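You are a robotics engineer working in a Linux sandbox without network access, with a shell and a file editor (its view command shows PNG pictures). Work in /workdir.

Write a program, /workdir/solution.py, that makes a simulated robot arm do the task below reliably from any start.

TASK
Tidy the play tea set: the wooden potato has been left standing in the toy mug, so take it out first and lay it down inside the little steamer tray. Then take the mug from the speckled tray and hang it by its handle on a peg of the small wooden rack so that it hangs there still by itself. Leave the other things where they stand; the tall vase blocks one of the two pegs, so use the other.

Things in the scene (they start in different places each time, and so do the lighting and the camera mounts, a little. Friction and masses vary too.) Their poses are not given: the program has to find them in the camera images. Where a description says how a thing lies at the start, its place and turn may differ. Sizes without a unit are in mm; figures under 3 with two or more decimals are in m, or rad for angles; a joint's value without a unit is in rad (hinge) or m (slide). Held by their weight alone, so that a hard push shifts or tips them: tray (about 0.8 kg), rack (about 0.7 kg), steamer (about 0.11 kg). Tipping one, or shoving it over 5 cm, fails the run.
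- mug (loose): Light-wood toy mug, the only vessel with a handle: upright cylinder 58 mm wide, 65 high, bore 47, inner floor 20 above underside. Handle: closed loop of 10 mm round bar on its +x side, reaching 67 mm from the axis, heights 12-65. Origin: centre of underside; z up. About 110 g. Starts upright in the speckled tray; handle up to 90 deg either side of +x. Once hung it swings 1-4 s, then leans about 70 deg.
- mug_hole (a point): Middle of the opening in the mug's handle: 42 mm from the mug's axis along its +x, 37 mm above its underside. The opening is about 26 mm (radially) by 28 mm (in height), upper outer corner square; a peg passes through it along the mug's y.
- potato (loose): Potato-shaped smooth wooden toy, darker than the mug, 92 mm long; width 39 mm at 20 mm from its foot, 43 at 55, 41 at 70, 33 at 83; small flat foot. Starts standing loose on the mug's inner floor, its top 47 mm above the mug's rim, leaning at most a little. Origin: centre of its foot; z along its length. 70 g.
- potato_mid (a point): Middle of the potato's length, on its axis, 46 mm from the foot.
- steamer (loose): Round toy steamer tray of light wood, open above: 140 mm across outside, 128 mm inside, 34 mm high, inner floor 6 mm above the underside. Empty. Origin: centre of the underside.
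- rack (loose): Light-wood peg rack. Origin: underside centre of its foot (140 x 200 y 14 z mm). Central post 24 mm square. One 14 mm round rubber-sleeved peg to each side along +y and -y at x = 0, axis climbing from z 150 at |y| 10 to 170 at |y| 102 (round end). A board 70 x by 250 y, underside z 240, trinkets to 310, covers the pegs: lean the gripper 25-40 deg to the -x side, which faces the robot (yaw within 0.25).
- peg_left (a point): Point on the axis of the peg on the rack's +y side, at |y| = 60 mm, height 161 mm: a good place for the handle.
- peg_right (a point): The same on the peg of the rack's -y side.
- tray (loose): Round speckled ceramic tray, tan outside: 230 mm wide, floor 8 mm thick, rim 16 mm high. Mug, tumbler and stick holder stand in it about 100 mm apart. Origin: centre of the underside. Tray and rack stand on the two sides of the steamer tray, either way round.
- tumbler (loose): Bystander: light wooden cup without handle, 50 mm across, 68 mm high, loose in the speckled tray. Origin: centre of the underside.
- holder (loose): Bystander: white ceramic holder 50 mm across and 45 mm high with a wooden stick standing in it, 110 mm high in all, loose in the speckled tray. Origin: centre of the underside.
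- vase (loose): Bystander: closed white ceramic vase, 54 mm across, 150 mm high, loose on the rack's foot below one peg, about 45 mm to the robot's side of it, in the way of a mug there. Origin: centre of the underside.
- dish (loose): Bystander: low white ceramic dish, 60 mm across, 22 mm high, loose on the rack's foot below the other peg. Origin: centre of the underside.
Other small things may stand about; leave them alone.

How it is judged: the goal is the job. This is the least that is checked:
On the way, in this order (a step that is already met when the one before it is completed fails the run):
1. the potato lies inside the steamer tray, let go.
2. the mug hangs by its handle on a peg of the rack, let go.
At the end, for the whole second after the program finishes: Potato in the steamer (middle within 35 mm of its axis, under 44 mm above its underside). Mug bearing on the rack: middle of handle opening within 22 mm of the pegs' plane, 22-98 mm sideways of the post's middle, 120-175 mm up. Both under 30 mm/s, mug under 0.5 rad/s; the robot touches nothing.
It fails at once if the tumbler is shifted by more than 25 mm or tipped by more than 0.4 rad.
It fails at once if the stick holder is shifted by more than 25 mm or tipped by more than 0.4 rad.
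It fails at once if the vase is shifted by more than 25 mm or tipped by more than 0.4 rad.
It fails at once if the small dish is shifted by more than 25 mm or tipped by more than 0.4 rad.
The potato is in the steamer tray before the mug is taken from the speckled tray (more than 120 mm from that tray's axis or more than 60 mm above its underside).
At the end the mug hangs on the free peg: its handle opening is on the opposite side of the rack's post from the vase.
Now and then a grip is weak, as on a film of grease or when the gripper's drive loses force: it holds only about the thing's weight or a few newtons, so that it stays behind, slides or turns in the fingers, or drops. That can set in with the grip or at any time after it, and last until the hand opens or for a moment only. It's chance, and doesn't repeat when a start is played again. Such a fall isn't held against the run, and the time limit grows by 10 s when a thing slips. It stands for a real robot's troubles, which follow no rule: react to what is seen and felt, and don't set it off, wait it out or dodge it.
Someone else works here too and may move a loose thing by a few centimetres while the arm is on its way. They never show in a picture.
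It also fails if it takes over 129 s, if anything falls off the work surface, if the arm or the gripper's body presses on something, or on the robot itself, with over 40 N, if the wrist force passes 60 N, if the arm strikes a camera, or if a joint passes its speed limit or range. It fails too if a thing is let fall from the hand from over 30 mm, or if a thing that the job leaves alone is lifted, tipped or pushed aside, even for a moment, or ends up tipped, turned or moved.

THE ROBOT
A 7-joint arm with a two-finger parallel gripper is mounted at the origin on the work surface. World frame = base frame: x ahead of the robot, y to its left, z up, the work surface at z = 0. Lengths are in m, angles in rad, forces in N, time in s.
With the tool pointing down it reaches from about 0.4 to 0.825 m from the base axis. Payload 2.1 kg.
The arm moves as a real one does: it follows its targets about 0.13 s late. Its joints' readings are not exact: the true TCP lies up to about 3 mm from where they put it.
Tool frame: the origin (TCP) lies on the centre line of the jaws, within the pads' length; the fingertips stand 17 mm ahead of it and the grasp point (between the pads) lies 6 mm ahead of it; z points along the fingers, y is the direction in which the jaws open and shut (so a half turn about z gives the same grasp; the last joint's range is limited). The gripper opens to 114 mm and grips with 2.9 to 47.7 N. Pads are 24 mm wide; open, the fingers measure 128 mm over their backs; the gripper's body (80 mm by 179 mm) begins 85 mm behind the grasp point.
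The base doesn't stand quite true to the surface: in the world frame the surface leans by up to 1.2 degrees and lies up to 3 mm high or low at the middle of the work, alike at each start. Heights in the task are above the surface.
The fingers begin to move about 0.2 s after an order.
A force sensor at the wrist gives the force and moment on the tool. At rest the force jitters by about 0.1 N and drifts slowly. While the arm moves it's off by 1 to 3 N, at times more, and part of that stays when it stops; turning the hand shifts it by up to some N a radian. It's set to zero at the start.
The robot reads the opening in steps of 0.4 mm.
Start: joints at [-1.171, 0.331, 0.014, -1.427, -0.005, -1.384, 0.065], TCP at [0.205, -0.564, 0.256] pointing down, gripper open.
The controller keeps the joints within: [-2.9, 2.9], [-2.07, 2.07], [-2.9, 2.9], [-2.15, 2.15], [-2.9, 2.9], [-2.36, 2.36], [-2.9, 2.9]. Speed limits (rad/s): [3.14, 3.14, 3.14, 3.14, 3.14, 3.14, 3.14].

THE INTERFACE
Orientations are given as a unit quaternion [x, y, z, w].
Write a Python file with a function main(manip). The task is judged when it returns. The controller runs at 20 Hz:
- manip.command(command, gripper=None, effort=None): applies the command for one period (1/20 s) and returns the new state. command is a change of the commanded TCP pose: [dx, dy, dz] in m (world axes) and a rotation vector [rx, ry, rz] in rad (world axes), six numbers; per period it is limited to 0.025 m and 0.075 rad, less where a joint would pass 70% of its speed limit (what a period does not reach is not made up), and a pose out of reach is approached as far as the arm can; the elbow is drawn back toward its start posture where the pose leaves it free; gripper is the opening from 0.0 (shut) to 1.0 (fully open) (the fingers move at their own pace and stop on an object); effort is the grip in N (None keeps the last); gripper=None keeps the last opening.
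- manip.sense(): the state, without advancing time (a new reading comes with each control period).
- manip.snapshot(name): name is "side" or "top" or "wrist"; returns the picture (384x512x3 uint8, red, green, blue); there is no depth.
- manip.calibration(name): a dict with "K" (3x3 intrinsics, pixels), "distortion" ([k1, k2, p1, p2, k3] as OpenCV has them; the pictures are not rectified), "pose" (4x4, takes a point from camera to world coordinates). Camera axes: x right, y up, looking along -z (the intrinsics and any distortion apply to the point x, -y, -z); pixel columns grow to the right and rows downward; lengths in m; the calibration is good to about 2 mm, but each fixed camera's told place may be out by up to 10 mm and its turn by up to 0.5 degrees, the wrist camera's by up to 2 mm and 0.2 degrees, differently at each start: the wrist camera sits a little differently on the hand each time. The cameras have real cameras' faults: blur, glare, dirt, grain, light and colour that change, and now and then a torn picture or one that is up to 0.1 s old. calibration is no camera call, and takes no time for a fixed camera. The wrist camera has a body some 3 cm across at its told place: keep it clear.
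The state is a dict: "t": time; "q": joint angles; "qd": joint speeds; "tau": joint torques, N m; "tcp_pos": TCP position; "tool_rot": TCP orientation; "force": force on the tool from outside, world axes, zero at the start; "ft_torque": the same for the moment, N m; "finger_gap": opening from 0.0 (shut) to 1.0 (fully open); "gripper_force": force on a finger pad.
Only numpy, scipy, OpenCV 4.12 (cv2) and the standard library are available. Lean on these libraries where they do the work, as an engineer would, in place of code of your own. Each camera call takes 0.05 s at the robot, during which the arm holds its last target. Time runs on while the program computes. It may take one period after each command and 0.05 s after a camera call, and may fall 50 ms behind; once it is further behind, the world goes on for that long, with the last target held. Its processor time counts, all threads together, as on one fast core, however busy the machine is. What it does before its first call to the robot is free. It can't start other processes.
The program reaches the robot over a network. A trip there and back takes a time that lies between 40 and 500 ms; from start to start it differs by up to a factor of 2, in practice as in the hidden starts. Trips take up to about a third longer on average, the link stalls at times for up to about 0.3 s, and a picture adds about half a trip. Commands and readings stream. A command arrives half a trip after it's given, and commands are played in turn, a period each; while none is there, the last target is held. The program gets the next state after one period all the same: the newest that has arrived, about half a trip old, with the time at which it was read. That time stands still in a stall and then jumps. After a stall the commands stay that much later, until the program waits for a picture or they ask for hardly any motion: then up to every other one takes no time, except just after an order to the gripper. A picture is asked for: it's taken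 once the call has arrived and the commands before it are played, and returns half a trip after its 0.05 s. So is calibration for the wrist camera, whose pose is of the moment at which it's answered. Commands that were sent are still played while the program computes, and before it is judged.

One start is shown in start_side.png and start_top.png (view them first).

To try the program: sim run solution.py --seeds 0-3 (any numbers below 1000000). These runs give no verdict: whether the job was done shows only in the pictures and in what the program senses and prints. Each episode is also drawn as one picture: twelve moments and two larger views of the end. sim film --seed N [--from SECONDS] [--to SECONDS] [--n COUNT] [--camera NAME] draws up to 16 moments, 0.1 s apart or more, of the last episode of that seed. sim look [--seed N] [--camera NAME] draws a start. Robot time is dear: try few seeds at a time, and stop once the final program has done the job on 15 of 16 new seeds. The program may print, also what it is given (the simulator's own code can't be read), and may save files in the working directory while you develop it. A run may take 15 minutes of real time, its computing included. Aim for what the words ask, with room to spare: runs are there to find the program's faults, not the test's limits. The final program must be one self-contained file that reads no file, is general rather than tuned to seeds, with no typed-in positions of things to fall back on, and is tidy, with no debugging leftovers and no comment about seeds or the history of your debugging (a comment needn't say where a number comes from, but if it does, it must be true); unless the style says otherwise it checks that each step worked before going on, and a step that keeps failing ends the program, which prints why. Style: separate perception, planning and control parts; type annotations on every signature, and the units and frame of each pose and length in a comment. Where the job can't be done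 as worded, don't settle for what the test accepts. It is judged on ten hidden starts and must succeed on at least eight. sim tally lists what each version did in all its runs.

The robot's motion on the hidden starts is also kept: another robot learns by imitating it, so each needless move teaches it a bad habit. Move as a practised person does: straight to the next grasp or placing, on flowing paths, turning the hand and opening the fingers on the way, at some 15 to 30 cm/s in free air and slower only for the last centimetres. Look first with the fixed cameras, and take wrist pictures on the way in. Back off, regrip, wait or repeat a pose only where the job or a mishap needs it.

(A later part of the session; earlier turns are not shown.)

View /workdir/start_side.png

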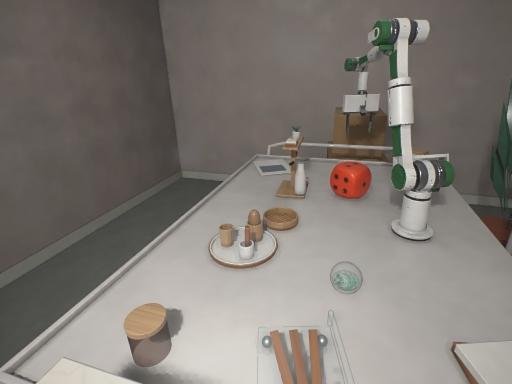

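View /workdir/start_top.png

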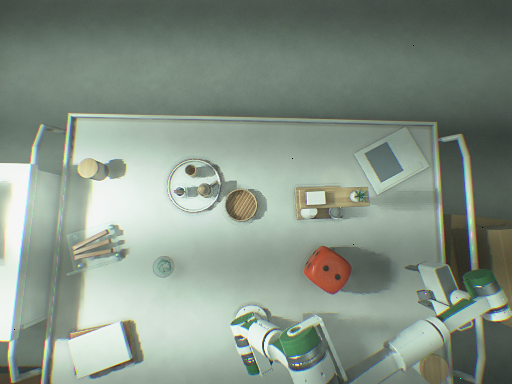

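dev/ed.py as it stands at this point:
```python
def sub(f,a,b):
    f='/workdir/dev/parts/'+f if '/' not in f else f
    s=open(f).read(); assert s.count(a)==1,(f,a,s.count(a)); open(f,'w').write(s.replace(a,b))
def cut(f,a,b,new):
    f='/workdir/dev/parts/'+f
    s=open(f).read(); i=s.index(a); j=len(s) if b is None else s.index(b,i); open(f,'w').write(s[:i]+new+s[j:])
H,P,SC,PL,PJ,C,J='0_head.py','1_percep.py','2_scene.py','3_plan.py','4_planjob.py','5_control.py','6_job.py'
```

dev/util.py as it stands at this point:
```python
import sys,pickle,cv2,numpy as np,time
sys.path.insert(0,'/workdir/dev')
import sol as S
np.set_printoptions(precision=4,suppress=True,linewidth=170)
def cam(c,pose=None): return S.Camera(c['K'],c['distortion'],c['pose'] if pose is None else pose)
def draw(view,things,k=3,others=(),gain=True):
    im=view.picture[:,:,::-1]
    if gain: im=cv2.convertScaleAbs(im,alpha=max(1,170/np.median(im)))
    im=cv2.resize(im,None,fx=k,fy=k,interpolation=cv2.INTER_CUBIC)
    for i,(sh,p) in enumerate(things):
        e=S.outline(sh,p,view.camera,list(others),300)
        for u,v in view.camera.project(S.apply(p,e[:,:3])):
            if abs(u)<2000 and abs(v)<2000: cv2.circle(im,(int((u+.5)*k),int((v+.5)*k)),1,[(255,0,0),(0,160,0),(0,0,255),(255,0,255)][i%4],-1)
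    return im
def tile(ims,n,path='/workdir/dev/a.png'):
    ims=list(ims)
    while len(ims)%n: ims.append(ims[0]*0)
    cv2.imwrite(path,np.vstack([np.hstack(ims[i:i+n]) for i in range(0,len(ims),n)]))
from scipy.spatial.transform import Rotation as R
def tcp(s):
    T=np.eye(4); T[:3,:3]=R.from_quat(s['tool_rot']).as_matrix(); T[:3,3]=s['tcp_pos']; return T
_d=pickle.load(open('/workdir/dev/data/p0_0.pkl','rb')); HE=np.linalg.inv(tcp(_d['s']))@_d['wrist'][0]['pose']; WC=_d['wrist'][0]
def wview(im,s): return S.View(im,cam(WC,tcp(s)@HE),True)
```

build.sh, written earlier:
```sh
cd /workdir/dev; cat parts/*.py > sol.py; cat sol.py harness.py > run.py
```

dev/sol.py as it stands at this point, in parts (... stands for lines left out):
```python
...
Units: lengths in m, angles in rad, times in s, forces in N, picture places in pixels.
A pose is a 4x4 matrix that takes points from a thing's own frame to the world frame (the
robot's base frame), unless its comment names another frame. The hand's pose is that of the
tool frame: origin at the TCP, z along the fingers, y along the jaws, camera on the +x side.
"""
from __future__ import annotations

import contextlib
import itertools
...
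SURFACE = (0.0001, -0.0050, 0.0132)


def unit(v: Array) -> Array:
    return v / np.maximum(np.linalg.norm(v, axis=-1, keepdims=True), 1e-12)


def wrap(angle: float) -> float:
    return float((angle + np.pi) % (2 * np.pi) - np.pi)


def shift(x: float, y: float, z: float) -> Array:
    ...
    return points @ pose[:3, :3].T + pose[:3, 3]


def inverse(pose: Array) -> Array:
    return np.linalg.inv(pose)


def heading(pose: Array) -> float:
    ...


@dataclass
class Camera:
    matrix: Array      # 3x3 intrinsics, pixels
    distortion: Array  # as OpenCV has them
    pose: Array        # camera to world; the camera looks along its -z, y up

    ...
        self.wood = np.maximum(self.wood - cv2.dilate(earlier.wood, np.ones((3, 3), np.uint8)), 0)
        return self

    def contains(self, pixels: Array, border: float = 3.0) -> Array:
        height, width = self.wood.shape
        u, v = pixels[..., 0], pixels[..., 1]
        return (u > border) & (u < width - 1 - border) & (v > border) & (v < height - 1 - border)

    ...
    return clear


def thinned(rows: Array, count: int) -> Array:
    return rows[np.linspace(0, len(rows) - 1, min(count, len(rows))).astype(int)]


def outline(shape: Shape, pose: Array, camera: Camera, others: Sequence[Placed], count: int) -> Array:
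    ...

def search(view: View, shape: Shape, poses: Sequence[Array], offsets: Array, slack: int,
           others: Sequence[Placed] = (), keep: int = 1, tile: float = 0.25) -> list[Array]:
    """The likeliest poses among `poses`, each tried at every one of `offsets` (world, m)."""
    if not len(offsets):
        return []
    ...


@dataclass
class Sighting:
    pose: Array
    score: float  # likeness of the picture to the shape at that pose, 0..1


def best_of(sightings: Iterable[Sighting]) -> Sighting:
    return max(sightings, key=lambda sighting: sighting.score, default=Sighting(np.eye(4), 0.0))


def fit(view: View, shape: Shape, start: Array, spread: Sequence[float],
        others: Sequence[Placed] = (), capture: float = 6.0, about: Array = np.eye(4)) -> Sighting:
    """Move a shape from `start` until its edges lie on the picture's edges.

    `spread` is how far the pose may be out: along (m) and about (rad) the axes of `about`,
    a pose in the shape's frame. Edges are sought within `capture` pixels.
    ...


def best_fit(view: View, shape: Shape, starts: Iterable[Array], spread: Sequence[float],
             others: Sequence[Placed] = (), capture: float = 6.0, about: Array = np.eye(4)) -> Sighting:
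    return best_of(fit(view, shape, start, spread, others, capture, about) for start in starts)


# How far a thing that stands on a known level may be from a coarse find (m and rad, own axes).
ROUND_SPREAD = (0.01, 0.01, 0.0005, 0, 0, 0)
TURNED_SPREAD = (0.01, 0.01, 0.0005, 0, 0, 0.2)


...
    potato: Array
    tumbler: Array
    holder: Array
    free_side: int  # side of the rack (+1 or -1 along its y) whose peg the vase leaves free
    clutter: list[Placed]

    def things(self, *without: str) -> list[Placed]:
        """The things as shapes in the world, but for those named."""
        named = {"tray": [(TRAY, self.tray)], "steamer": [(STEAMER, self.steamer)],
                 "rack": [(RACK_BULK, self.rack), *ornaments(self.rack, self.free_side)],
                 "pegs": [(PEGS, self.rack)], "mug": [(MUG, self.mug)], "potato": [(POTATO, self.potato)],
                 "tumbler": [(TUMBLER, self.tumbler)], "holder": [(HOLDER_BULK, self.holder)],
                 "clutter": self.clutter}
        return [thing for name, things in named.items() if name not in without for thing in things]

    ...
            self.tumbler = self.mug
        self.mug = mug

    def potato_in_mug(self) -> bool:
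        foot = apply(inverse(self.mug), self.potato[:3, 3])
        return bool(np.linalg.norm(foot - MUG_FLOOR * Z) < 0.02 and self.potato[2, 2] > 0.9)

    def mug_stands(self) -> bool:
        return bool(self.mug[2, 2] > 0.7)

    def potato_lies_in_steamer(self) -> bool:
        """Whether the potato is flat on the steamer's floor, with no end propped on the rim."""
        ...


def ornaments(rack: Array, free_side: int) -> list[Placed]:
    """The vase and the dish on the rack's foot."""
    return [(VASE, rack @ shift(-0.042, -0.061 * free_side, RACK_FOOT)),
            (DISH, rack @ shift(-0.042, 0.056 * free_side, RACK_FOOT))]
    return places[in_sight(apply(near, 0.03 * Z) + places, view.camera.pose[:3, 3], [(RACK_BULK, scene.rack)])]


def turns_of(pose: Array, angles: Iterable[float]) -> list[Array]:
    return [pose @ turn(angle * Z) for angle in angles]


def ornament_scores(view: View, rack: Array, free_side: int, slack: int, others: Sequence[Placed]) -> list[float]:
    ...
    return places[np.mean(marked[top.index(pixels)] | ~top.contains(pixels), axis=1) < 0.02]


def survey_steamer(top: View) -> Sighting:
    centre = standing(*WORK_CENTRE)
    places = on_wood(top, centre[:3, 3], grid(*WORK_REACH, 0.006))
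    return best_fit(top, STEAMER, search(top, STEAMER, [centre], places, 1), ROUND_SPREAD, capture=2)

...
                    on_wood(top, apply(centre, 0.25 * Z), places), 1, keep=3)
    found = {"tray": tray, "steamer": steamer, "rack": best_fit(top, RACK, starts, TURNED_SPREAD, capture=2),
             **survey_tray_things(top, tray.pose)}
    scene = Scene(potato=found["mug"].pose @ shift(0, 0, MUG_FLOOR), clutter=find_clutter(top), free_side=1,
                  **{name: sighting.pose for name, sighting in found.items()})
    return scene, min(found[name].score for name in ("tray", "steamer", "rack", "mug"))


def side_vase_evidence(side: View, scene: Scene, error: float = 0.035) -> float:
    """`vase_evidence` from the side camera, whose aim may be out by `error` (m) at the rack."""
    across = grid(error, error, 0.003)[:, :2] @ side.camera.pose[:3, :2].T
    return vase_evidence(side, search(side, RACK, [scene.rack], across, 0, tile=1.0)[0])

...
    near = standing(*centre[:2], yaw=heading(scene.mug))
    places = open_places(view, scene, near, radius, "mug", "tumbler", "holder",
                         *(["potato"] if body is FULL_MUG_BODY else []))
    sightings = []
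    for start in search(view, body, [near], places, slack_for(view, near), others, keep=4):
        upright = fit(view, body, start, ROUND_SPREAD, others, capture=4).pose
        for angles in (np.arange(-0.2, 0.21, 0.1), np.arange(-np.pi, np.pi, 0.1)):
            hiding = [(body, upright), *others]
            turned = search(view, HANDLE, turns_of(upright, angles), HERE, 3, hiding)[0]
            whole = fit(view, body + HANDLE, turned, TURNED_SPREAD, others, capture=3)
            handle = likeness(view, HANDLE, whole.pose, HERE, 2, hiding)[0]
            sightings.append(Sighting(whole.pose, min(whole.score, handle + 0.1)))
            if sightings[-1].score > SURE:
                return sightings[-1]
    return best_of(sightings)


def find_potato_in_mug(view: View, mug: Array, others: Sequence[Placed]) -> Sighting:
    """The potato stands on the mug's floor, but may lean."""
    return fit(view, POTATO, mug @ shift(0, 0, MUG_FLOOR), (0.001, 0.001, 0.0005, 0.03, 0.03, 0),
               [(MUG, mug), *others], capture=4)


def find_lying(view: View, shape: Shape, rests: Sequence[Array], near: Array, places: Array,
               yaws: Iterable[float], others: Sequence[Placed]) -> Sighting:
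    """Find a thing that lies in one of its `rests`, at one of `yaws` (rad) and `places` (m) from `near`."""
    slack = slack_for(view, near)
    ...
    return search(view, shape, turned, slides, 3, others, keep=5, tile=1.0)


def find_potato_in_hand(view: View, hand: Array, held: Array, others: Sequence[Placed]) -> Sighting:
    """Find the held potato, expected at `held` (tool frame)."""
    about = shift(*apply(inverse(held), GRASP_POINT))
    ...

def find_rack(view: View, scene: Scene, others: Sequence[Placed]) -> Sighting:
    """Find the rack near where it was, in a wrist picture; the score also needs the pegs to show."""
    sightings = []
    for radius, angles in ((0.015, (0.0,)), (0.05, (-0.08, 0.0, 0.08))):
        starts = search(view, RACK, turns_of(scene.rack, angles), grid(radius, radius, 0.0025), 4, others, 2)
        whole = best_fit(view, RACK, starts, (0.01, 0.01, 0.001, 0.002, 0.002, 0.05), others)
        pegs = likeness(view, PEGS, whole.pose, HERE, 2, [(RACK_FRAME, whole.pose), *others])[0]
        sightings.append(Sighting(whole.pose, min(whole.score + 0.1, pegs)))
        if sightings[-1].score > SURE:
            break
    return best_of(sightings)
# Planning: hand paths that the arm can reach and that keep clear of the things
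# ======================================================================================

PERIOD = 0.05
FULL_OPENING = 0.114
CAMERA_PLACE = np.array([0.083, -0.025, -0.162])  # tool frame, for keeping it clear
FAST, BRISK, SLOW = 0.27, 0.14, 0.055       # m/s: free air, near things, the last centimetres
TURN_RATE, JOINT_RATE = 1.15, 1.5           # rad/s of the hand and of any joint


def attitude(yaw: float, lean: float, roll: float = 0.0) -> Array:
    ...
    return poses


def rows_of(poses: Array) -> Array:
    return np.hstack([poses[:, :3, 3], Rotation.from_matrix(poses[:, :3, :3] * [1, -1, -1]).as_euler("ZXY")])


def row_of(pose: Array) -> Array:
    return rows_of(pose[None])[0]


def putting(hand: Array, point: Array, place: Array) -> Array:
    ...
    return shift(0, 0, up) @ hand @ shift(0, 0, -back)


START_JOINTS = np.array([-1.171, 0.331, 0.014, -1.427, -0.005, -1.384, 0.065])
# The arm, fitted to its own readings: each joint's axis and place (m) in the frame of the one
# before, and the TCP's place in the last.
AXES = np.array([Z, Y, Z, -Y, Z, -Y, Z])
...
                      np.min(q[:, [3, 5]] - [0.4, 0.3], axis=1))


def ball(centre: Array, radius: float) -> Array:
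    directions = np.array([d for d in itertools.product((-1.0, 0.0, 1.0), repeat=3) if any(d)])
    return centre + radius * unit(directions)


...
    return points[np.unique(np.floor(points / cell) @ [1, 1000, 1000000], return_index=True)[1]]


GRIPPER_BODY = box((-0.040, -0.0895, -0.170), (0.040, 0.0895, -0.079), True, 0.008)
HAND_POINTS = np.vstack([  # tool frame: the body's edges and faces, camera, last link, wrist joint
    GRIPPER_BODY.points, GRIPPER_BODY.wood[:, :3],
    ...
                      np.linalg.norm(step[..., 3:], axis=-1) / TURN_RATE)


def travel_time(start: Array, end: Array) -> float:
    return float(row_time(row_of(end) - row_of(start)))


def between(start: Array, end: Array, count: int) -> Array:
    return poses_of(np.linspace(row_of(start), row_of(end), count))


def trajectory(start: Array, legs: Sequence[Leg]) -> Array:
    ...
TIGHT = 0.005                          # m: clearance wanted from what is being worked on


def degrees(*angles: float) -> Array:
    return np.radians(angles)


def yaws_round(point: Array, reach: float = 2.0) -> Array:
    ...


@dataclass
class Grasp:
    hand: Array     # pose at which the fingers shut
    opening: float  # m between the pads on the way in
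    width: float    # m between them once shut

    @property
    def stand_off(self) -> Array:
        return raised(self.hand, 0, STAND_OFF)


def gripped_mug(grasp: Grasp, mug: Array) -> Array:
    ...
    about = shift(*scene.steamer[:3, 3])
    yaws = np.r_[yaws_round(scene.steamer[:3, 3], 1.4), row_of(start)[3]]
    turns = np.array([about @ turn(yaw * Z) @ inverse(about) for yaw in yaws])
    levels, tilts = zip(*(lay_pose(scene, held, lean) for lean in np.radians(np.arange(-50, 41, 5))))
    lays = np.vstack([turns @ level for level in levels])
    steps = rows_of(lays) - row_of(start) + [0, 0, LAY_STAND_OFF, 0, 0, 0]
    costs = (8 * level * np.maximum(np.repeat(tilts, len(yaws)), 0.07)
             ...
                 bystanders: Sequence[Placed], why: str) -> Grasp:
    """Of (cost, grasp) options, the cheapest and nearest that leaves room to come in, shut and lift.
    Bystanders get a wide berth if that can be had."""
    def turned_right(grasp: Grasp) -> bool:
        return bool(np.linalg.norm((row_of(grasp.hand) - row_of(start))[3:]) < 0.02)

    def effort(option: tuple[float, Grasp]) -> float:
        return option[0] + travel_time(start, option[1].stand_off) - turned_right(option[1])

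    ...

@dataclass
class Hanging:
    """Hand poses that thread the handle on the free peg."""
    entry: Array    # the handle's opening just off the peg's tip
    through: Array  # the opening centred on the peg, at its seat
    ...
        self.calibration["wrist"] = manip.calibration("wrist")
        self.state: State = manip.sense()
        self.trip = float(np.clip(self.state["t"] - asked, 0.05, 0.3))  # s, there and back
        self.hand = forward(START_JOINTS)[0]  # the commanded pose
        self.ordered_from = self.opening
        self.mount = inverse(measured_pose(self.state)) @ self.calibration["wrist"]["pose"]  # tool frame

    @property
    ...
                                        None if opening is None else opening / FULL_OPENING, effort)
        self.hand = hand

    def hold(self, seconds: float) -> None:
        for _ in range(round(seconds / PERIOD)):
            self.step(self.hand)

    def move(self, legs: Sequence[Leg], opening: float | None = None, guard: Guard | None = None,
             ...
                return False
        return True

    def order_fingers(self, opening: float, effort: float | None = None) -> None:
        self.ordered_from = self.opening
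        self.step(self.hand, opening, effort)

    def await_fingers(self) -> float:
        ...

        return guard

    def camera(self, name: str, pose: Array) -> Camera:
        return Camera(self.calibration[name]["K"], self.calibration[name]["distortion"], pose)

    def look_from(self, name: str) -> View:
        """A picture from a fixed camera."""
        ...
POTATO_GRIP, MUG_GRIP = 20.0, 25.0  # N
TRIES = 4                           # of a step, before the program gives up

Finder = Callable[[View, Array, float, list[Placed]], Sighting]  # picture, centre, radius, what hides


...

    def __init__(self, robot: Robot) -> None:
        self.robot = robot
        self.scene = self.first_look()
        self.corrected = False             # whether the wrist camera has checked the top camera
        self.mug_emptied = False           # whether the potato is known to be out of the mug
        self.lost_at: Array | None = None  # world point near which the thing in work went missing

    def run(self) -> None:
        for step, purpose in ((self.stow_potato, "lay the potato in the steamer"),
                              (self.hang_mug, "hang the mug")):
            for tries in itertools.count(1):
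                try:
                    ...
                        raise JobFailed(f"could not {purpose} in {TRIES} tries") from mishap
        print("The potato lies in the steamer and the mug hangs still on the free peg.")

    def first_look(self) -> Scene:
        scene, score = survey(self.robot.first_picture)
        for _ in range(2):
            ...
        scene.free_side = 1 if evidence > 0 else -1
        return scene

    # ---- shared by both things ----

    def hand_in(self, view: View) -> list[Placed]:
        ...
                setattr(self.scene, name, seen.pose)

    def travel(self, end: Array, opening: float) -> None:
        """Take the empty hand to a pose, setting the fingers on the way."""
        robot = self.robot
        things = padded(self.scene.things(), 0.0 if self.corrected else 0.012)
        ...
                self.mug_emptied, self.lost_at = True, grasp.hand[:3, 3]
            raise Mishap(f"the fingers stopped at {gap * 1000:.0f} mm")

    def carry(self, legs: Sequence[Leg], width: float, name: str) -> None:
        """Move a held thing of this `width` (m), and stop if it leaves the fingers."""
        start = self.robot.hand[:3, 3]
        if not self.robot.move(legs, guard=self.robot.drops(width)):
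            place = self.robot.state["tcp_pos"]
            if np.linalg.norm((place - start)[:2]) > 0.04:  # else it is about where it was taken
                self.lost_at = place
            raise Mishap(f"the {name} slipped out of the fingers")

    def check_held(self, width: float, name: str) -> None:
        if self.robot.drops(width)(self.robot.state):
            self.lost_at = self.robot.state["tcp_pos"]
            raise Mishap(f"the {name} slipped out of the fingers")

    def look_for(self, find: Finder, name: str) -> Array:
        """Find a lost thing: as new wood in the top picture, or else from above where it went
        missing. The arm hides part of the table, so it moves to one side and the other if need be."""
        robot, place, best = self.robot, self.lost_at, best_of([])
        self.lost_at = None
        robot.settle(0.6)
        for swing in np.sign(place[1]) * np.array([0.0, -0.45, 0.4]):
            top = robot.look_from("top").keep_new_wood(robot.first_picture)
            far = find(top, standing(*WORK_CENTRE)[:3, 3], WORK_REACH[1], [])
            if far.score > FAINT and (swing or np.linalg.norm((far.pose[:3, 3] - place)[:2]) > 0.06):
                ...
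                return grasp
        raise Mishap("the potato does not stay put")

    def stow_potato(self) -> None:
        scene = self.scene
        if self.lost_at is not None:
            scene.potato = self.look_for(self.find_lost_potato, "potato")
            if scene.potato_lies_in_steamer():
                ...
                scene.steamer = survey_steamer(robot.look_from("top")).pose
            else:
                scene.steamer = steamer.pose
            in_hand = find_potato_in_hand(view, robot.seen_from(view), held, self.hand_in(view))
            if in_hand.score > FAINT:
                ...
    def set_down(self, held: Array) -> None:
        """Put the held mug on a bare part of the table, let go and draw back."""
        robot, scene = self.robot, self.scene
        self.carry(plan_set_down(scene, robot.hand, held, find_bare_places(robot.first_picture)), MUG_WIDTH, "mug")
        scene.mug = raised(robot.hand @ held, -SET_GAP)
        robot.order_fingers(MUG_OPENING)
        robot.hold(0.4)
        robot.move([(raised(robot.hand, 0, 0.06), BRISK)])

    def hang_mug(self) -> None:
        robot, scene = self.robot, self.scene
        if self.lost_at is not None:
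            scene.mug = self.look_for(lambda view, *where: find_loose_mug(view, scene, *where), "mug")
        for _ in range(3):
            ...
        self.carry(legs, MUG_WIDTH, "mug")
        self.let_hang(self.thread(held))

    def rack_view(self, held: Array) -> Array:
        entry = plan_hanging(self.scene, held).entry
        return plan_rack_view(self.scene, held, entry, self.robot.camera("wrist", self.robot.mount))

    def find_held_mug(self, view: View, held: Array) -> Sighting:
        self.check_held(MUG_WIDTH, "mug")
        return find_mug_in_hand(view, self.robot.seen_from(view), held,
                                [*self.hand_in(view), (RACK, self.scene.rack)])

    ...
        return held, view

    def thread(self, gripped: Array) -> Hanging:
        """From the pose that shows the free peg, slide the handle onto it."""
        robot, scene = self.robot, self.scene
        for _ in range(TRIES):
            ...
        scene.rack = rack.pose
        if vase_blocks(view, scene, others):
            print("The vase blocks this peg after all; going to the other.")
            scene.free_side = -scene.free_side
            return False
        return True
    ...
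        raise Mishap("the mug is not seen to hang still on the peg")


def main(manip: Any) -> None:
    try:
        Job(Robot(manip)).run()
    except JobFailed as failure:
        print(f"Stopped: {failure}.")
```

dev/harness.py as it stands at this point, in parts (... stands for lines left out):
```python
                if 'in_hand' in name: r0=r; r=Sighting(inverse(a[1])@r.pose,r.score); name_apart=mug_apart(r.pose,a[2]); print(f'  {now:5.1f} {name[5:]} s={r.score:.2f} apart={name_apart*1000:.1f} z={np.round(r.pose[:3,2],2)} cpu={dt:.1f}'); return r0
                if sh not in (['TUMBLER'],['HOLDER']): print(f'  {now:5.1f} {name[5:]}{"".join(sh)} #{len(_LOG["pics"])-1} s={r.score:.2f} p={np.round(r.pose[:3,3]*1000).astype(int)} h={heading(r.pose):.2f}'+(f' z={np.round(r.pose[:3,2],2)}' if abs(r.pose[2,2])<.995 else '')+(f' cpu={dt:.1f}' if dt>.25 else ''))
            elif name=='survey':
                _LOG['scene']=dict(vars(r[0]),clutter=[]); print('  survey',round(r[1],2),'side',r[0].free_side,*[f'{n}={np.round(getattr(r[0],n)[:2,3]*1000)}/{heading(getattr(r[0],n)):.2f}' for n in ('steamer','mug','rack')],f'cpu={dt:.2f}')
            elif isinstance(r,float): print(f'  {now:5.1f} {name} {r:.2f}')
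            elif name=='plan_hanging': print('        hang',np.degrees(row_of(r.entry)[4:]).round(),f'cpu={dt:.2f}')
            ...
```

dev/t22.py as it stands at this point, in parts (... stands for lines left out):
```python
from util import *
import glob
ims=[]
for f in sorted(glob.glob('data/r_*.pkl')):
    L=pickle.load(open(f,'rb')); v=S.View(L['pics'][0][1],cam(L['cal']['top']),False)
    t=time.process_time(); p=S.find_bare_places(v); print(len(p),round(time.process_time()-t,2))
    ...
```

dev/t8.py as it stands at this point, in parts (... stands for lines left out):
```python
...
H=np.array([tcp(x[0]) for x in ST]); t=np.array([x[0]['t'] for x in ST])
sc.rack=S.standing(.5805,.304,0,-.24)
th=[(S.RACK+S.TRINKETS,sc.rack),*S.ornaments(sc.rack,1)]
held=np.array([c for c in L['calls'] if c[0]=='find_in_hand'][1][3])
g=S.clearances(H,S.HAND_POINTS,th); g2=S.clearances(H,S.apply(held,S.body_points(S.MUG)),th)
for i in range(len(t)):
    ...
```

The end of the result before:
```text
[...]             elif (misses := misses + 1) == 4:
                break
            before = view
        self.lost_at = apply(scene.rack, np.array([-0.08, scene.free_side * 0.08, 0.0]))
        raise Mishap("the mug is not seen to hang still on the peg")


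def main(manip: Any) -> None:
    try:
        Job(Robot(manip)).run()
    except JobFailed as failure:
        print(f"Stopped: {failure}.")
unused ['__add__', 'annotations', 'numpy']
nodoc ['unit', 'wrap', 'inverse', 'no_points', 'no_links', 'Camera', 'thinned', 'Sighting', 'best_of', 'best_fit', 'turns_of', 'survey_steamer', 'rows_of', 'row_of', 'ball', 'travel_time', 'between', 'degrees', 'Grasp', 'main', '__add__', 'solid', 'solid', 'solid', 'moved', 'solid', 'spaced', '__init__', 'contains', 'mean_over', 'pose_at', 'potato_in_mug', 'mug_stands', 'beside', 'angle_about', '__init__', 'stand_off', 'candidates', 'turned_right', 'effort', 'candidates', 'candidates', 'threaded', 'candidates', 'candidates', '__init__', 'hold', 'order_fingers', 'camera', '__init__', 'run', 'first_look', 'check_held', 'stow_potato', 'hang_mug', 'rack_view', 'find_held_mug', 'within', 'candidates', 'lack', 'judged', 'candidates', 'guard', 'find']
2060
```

```bash
cd /workdir/dev; python3 - <<'E'
from ed import *
sub(H,'''tool frame: origin at the TCP, z along the fingers, y along the jaws, camera on the +x side.
''','''tool frame: origin at the TCP, z along the fingers, y along the jaws, camera on the +x side.
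Throughout, `held` is a thing's pose in the tool frame, and `others` are the shapes, posed in
the world, that may hide the thing sought in a picture.
''')
sub(H,'''def unit(v: Array) -> Array:
''','''def unit(v: Array) -> Array:
    """Vectors (..., n) scaled to length one."""
''')
sub(H,'''def wrap(angle: float) -> float:
''','''def wrap(angle: float) -> float:
    """The same angle (rad) between -pi and pi."""
''')
sub(H,'''def inverse(pose: Array) -> Array:
''','''def inverse(pose: Array) -> Array:
    """The pose that takes points the other way."""
''')
sub(P,'''class Camera:
''','''class Camera:
    """A calibrated camera."""
''')
sub(P,'''    def contains(self, pixels: Array, border: float = 3.0) -> Array:
''','''    def contains(self, pixels: Array, border: float = 3.0) -> Array:
        """Which places (..., 2) lie at least `border` inside the picture (all pixels)."""
''')
sub(P,'''def thinned(rows: Array, count: int) -> Array:
''','''def thinned(rows: Array, count: int) -> Array:
    """At most `count` of the rows, evenly picked."""
''')
sub(P,'''class Sighting:
    pose: Array
''','''class Sighting:
    """A thing as found in a picture."""
    pose: Array   # in the world
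''')
sub(P,'''def best_of(sightings: Iterable[Sighting]) -> Sighting:
''','''def best_of(sightings: Iterable[Sighting]) -> Sighting:
    """The sighting with the highest score; one with score zero if there are none."""
''')
sub(P,'''about: Array = np.eye(4)) -> Sighting:
    return best_of(''','''about: Array = np.eye(4)) -> Sighting:
    """The best `fit` from any of some world poses."""
    return best_of(''')
sub(P,'''    """The likeliest poses among `poses`, each tried at every one of `offsets` (world, m)."""''','''    """The `keep` likeliest among world `poses`, each tried at every one of `offsets` (world, m)."""''')
# scene
sub(SC,'''    free_side: int  # side of the rack (+1 or -1 along its y) whose peg the vase leaves free
    clutter: list[Placed]

''','''    clutter: list[Placed]
    side_evidence: float  # for the free peg being on the rack's +y side; negative for its -y side

    @property
    def free_side(self) -> int:
        """Side of the rack (+1 or -1 along its y) whose peg the vase leaves free."""
        return 1 if self.side_evidence > 0 else -1

''')
sub(SC,'''    scene = Scene(potato=found["mug"].pose @ shift(0, 0, MUG_FLOOR), clutter=find_clutter(top), free_side=1,
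''','''    scene = Scene(potato=found["mug"].pose @ shift(0, 0, MUG_FLOOR), clutter=find_clutter(top),
                  side_evidence=vase_evidence(top, found["rack"].pose),
''')
sub(SC,'''def side_vase_evidence(side: View, scene: Scene, error: float = 0.035) -> float:
    """`vase_evidence` from the side camera, whose aim may be out by `error` (m) at the rack."""
    across = grid(error, error, 0.003)''','''def side_vase_evidence(side: View, scene: Scene) -> float:
    """`vase_evidence` from the side camera, whose aim may be out by some centimetres at the rack."""
    across = grid(0.035, 0.035, 0.003)''')
sub(SC,'''    def potato_in_mug(self) -> bool:
''','''    def potato_in_mug(self) -> bool:
        """Whether the potato stands on the mug's floor."""
''')
sub(SC,'''    def mug_stands(self) -> bool:
''','''    def mug_stands(self) -> bool:
        """Whether the mug is more upright than lying."""
''')
sub(SC,'''    """The vase and the dish on the rack's foot."""''','''    """The vase and the dish, by their offsets (m, rack's frame) on the foot of a rack at this pose."""''')
sub(SC,'''def turns_of(pose: Array, angles: Iterable[float]) -> list[Array]:
''','''def turns_of(pose: Array, angles: Iterable[float]) -> list[Array]:
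    """A pose turned about its own z by each of some angles (rad)."""
''')
sub(SC,'''def survey_steamer(top: View) -> Sighting:
''','''def survey_steamer(top: View) -> Sighting:
    """Find the steamer anywhere in the top picture."""
''')
sub(SC,'''    return best_of(
        best_fit(view, shape, search(view, shape, [pose @ rest for pose in turns_of(near, yaws)], places, slack,
                                     others, 4, 0.4), (0.01, 0.01, 0.002, 0.05, 0.05, 0.2), others, slack + 1,
                 inverse(rest) @ shift(0, 0, 0.025))
        for rest in rests)
''','''    sightings = []
    for rest in rests:
        poses = [pose @ rest for pose in turns_of(near, yaws)]
        starts = search(view, shape, poses, places, slack, others, keep=4, tile=0.4)
        sightings.append(best_fit(view, shape, starts, (0.01, 0.01, 0.002, 0.05, 0.05, 0.2), others,
                                  capture=slack + 1, about=inverse(rest) @ shift(0, 0, 0.025)))
    return best_of(sightings)
''')
sub(SC,"               yaws: Iterable[float], others","               yaws: Array, others")
# planning
sub(PL,'''def rows_of(poses: Array) -> Array:
''','''def rows_of(poses: Array) -> Array:
    """The rows (n, 6; m and rad) that `poses_of` takes to these hand poses."""
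''')
sub(PL,'''def row_of(pose: Array) -> Array:
''','''def row_of(pose: Array) -> Array:
    """`rows_of` for one hand pose."""
''')
sub(PL,'''def ball(centre: Array, radius: float) -> Array:
''','''def ball(centre: Array, radius: float) -> Array:
    """Points on a sphere (m)."""
''')
sub(PL,'''def travel_time(start: Array, end: Array) -> float:
''','''def travel_time(start: Array, end: Array) -> float:
    """Time (s) from one hand pose straight to another."""
''')
sub(PL,'''def between(start: Array, end: Array, count: int) -> Array:
''','''def between(start: Array, end: Array, count: int) -> Array:
    """Hand poses evenly spaced from one to another, both included."""
''')
cut(PL,"GRIPPER_BODY =","Leg =",'''HAND_POINTS = np.vstack([  # tool frame (m): the gripper's body, camera, last link, wrist joint
    box((-0.040, -0.0895, -0.170), (0.040, 0.0895, -0.079), False, 0.008).points,
    list(itertools.product((-0.040, -0.013, 0.013, 0.040), np.linspace(-0.0895, 0.0895, 7), (-0.14, -0.11, -0.079))),
    ball(CAMERA_PLACE, 0.020), ball(-0.215 * Z, 0.050), ball(-0.323 * Z, 0.095)])

''')
sub(PL,'''PERIOD = 0.05
FULL_OPENING = 0.114
CAMERA_PLACE = np.array([0.083, -0.025, -0.162])  # tool frame, for keeping it clear
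FAST, BRISK, SLOW = 0.27, 0.14, 0.055       # m/s: free air, near things, the last centimetres
TURN_RATE, JOINT_RATE = 1.15, 1.5           # rad/s of the hand and of any joint
''','''PERIOD = 0.05                                     # s between commands
FULL_OPENING = 0.114                              # m between the pads
CAMERA_PLACE = np.array([0.083, -0.025, -0.162])  # tool frame (m), for keeping it clear
FAST, BRISK, SLOW = 0.27, 0.14, 0.055             # m/s: free air, near things, the last centimetres
TURN_RATE, JOINT_RATE = 1.15, 1.5                 # rad/s of the hand and of any joint
''')
sub(PL,"-1.384, 0.065])\n","-1.384, 0.065])  # rad\n")
sub(PJ,'''def degrees(*angles: float) -> Array:
''','''def degrees(*angles: float) -> Array:
    """Angles given in degrees, in rad."""
''')
sub(PJ,'''class Grasp:
    hand: Array     # pose at which''','''class Grasp:
    """A way to take hold of a thing."""
    hand: Array     # world pose at which''')
sub(PJ,'''    def stand_off(self) -> Array:
''','''    def stand_off(self) -> Array:
        """World pose of the hand for the last picture on the way in."""
''')
sub(PJ,"    \"\"\"Hand poses that thread the handle","    \"\"\"World poses of the hand that thread the handle")
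sub(PJ,'''    def turned_right(grasp''','''    def already_turned(grasp''')
s=open('parts/'+PJ).read().replace("turned_right(","already_turned("); open('parts/'+PJ,'w').write(s)
sub(PJ,"lays = np.vstack([turns @ level for level in levels])","lays = np.vstack([turns @ lay for lay in unturned])")
sub(PJ,"    levels, tilts = zip","    unturned, tilts = zip")
# control
sub(C,'''    def hold(self, seconds: float) -> None:
''','''    def hold(self, seconds: float) -> None:
        """Keep commanding the present pose."""
''')
sub(C,'''    def order_fingers(self, opening: float, effort: float | None = None) -> None:
''','''    def order_fingers(self, opening: float, effort: float | None = None) -> None:
        """Order an opening (m) and maybe a grip (N), without waiting for the fingers."""
''')
sub(C,'''    def camera(self, name: str, pose: Array) -> Camera:
''','''    def camera(self, name: str, pose: Array) -> Camera:
        """The named camera at a pose."""
''')
sub(C,"        self.ordered_from = self.opening\n        self.mount","        self.ordered_from = self.opening      # m between the pads at the last order\n        self.mount")
sub(C,"self.hand = forward(START_JOINTS)[0]  # the commanded pose","self.hand = forward(START_JOINTS)[0]  # the commanded world pose")
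# job
sub(J,"        self.scene = self.first_look()\n","        self.scene, self.overview = self.first_look()\n")
cut(J,"    def first_look","    # ---- shared",'''    def first_look(self) -> tuple[Scene, View]:
        """The scene as the fixed cameras show it, and the top picture that it was taken from."""
        top = self.robot.first_picture
        scene, score = survey(top)
        for _ in range(2):
            if score < FAINT:
                again = self.robot.look_from("top")
                scene, score, top = max((scene, score, top), (*survey(again), again), key=lambda look: look[1])
        if score < 0.18:
            raise JobFailed("the top camera does not show tray, steamer, rack and mug")
        if abs(scene.side_evidence) < 0.2:
            scene.side_evidence += side_vase_evidence(self.robot.look_from("side"), scene)
        return scene, top

''')
sub(J,"keep_new_wood(robot.first_picture)","keep_new_wood(self.overview)")
sub(J,"find_bare_places(robot.first_picture)","find_bare_places(self.overview)")
sub(J,"scene.free_side = -scene.free_side","scene.side_evidence = -scene.free_side")
sub(J,'''    def run(self) -> None:
''','''    def run(self) -> None:
        """Do the two steps in order, trying each again after a mishap."""
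''')
cut(J,"    def carry(","    def look_for",'''    def carry(self, legs: Sequence[Leg], width: float, name: str) -> None:
        """Move the named thing, held at a `width` (m), and stop if it leaves the fingers."""
        self.robot.move(legs, guard=self.robot.drops(width))
        self.check_held(width, name)

    def check_held(self, width: float, name: str) -> None:
        """The named thing has to keep the fingers about a `width` (m) apart."""
        if self.robot.drops(width)(self.robot.state):
            place, taken_from = self.robot.state["tcp_pos"], getattr(self.scene, name)[:3, 3]
            if np.linalg.norm((place - taken_from)[:2]) > 0.045:  # else it has stayed behind
                self.lost_at = place
            raise Mishap(f"the {name} slipped out of the fingers")

''')
sub(J,'''        """Take the empty hand to a pose, setting the fingers on the way."""''','''        """Take the empty hand to a world pose, setting the fingers to an `opening` (m) on the way."""''')
sub(J,'''        """Find a lost thing: as new wood in the top picture, or else from above where it went
        missing. The arm''','''        """A lost thing's world pose: from new wood in the top picture, or else from above where it
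        went missing. The arm''')
sub(J,'''    def stow_potato(self) -> None:
''','''    def stow_potato(self) -> None:
        """Take the potato from wherever it is and lay it in the steamer."""
''')
sub(J,'''    def hang_mug(self) -> None:
''','''    def hang_mug(self) -> None:
        """Take the mug from wherever it is, if need be by way of a fresh grip, and hang it up."""
''')
sub(J,'''    def rack_view(self, held: Array) -> Array:
''','''    def rack_view(self, held: Array) -> Array:
        """World pose of the hand for the picture of the free peg."""
''')
sub(J,'''    def find_held_mug(self, view: View, held: Array) -> Sighting:
''','''    def find_held_mug(self, view: View, held: Array) -> Sighting:
        """Find the mug between the fingers in a wrist picture."""
''')
sub(J,'''        """From the pose that shows the free peg, slide the handle onto it."""''','''        """From the pose that shows the free peg, slide the handle of the mug, `gripped` at this pose
        in the tool frame, onto it."""''')
sub(J,'''def main(manip: Any) -> None:
''','''def main(manip: Any) -> None:
    """Do the job, or print why it can't be done."""
''')
sub(J,"# picture, centre, radius, what hides","# picture, world centre, radius (m), others")
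s=open('util.py').read()+'''
_Scene=S.Scene
def _mk(**d):
    if 'free_side' in d: d['side_evidence']=d.pop('free_side')
    return _Scene(**d)
S.Scene=_mk
'''
open('util.py','w').write(s)
s=open('harness.py').read().replace("'side',r[0].free_side","'side',round(r[0].side_evidence,2)"); open('harness.py','w').write(s)
E
sh build.sh; awk 'length>120{print FILENAME": "FNR": "length}' sol.py; cat > t33.py <<'E'
from util import *
import glob
for f in sorted(glob.glob('data/r_*.pkl')):
    L=pickle.load(open(f,'rb'))
    cs=[c for c in L['calls'] if (c[0]=='find_in_hand' and c[1]==['POTATO']) or c[0]=='find_potato_in_hand']
    if not cs: continue
    c=cs[0]; _,im,s=L['pics'][c[2]]; v=wview(im,s); hand=tcp(s); true=c[3] if c[0]=='find_in_hand' else S.inverse(hand)@c[3]; out=[]
    for lean,dz in [(0,0),(.2,.003),(-.3,.005),(.8,.004),(-.8,.006),(1.5,.008),(-1.5,0)]:
        g=S.shift(*S.GRASP_POINT); st=S.shift(0,0,-dz)@g@S.turn(lean*S.Y)@S.inverse(g)@true
        r=S.find_potato_in_hand(v,hand,st,[(S.fingers(s['finger_gap']*.114),hand)]); h=S.inverse(hand)@r.pose
        out.append(f'{r.score:.2f}/{np.degrees(np.arccos(min(1,h[:3,2]@true[:3,2]))):3.0f}/{np.linalg.norm(S.apply(h,S.POTATO_MID)-S.apply(true,S.POTATO_MID))*1000:2.0f}')
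    print(f[7:12],*out,sep='  ')
E
python3 t33.py; cd ..; for k in 0 1 2 3; do python3 dev/t_plan.py $k 4 > /tmp/p$k.txt & done; wait; grep -h -E 'FAIL|Error' /tmp/p[0-3].txt; cat /tmp/p[0-3].txt | wc -l
```

```text
07209  0.62/  0/ 0  0.65/  1/ 6  0.65/  2/ 8  0.66/  3/11  0.64/  0/ 3  0.65/  2/ 7  0.64/  2/ 8
26477  0.43/  0/ 0  0.46/  2/ 7  0.43/  0/ 2  0.46/  0/ 2  0.46/  1/ 4  0.46/  0/ 3  0.45/  0/ 3
27022  0.48/  0/ 0  0.37/ 11/ 4  0.52/120/62  0.49/  1/ 4  0.49/119/66  0.50/  0/ 1  0.50/119/61
32278  0.68/  0/ 0  0.70/  1/ 2  0.69/  1/ 2  0.69/  1/ 4  0.69/  1/ 3  0.69/177/ 7  0.69/  1/ 3
35541  0.58/  0/ 0  0.58/  0/ 1  0.59/  1/ 3  0.59/  1/ 3  0.58/  1/ 2  0.59/  1/ 3  0.59/  1/ 3
36050  0.57/  0/ 0  0.63/ 97/51  0.66/105/48  0.59/  1/ 3  0.68/102/54  0.58/  1/ 2  0.67/108/50
38598  0.58/  2/ 2  0.57/  2/ 2  0.58/  1/ 4  0.58/  2/ 2  0.59/  2/ 2  0.59/  2/ 2  0.58/  2/ 2
39295  0.65/  0/ 0  0.68/  2/ 5  0.69/  2/ 5  0.67/  1/ 4  0.68/  2/ 6  0.67/  1/ 3  0.68/  2/ 6
41073  0.54/  2/ 5  0.57/  2/ 6  0.54/  3/ 4  0.45/  2/ 5  0.56/  1/ 7  0.56/  1/11  0.54/  2/ 5
43044  0.51/  0/ 0  0.52/  1/ 1  0.53/  0/ 0  0.54/  1/ 1  0.52/  0/ 1  0.54/  1/ 3  0.53/  1/ 2
51094  0.54/  0/ 0  0.60/  2/ 6  0.62/  2/ 5  0.59/  0/ 1  0.61/  1/ 3  0.57/  0/ 2  0.60/  3/ 8
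60491  0.54/  0/ 0  0.59/  1/ 4  0.59/  1/ 4  0.58/  2/ 5  0.59/  2/ 5  0.62/  2/ 6  0.59/  2/ 5
63341  0.63/  0/ 1  0.65/  1/ 2  0.66/  0/ 2  0.69/  1/ 3  0.67/  0/ 2  0.56/  1/ 9  0.65/  0/ 1
66885  0.46/  0/ 0  0.49/  1/ 3  0.48/  1/ 1  0.47/  1/ 1  0.49/  1/ 0  0.47/  1/ 0  0.48/  1/ 0
75347  0.59/  0/ 0  0.61/  1/ 4  0.60/  1/ 4  0.61/  1/ 4  0.60/  2/ 4  0.63/  2/ 5  0.57/  1/ 3
98879  0.32/  0/ 0  0.33/  1/ 6  0.36/  2/ 7  0.34/  1/ 6  0.35/  2/ 8  0.36/  2/ 7  0.33/  1/ 6
99075  0.60/  0/ 0  0.61/  1/ 3  0.65/  2/ 6  0.65/  2/ 5  0.64/  2/ 6  0.61/  1/ 2  0.64/  2/ 5
57 [0.53 0.17] -1 gy-0.0 2.2s/g50/z25 ly-0.0/45 2.6s/g3/z17 mug1,0.082 1.8s/g9/z14 FAIL the free peg is out of the arm's reach cpu0.1
80
```

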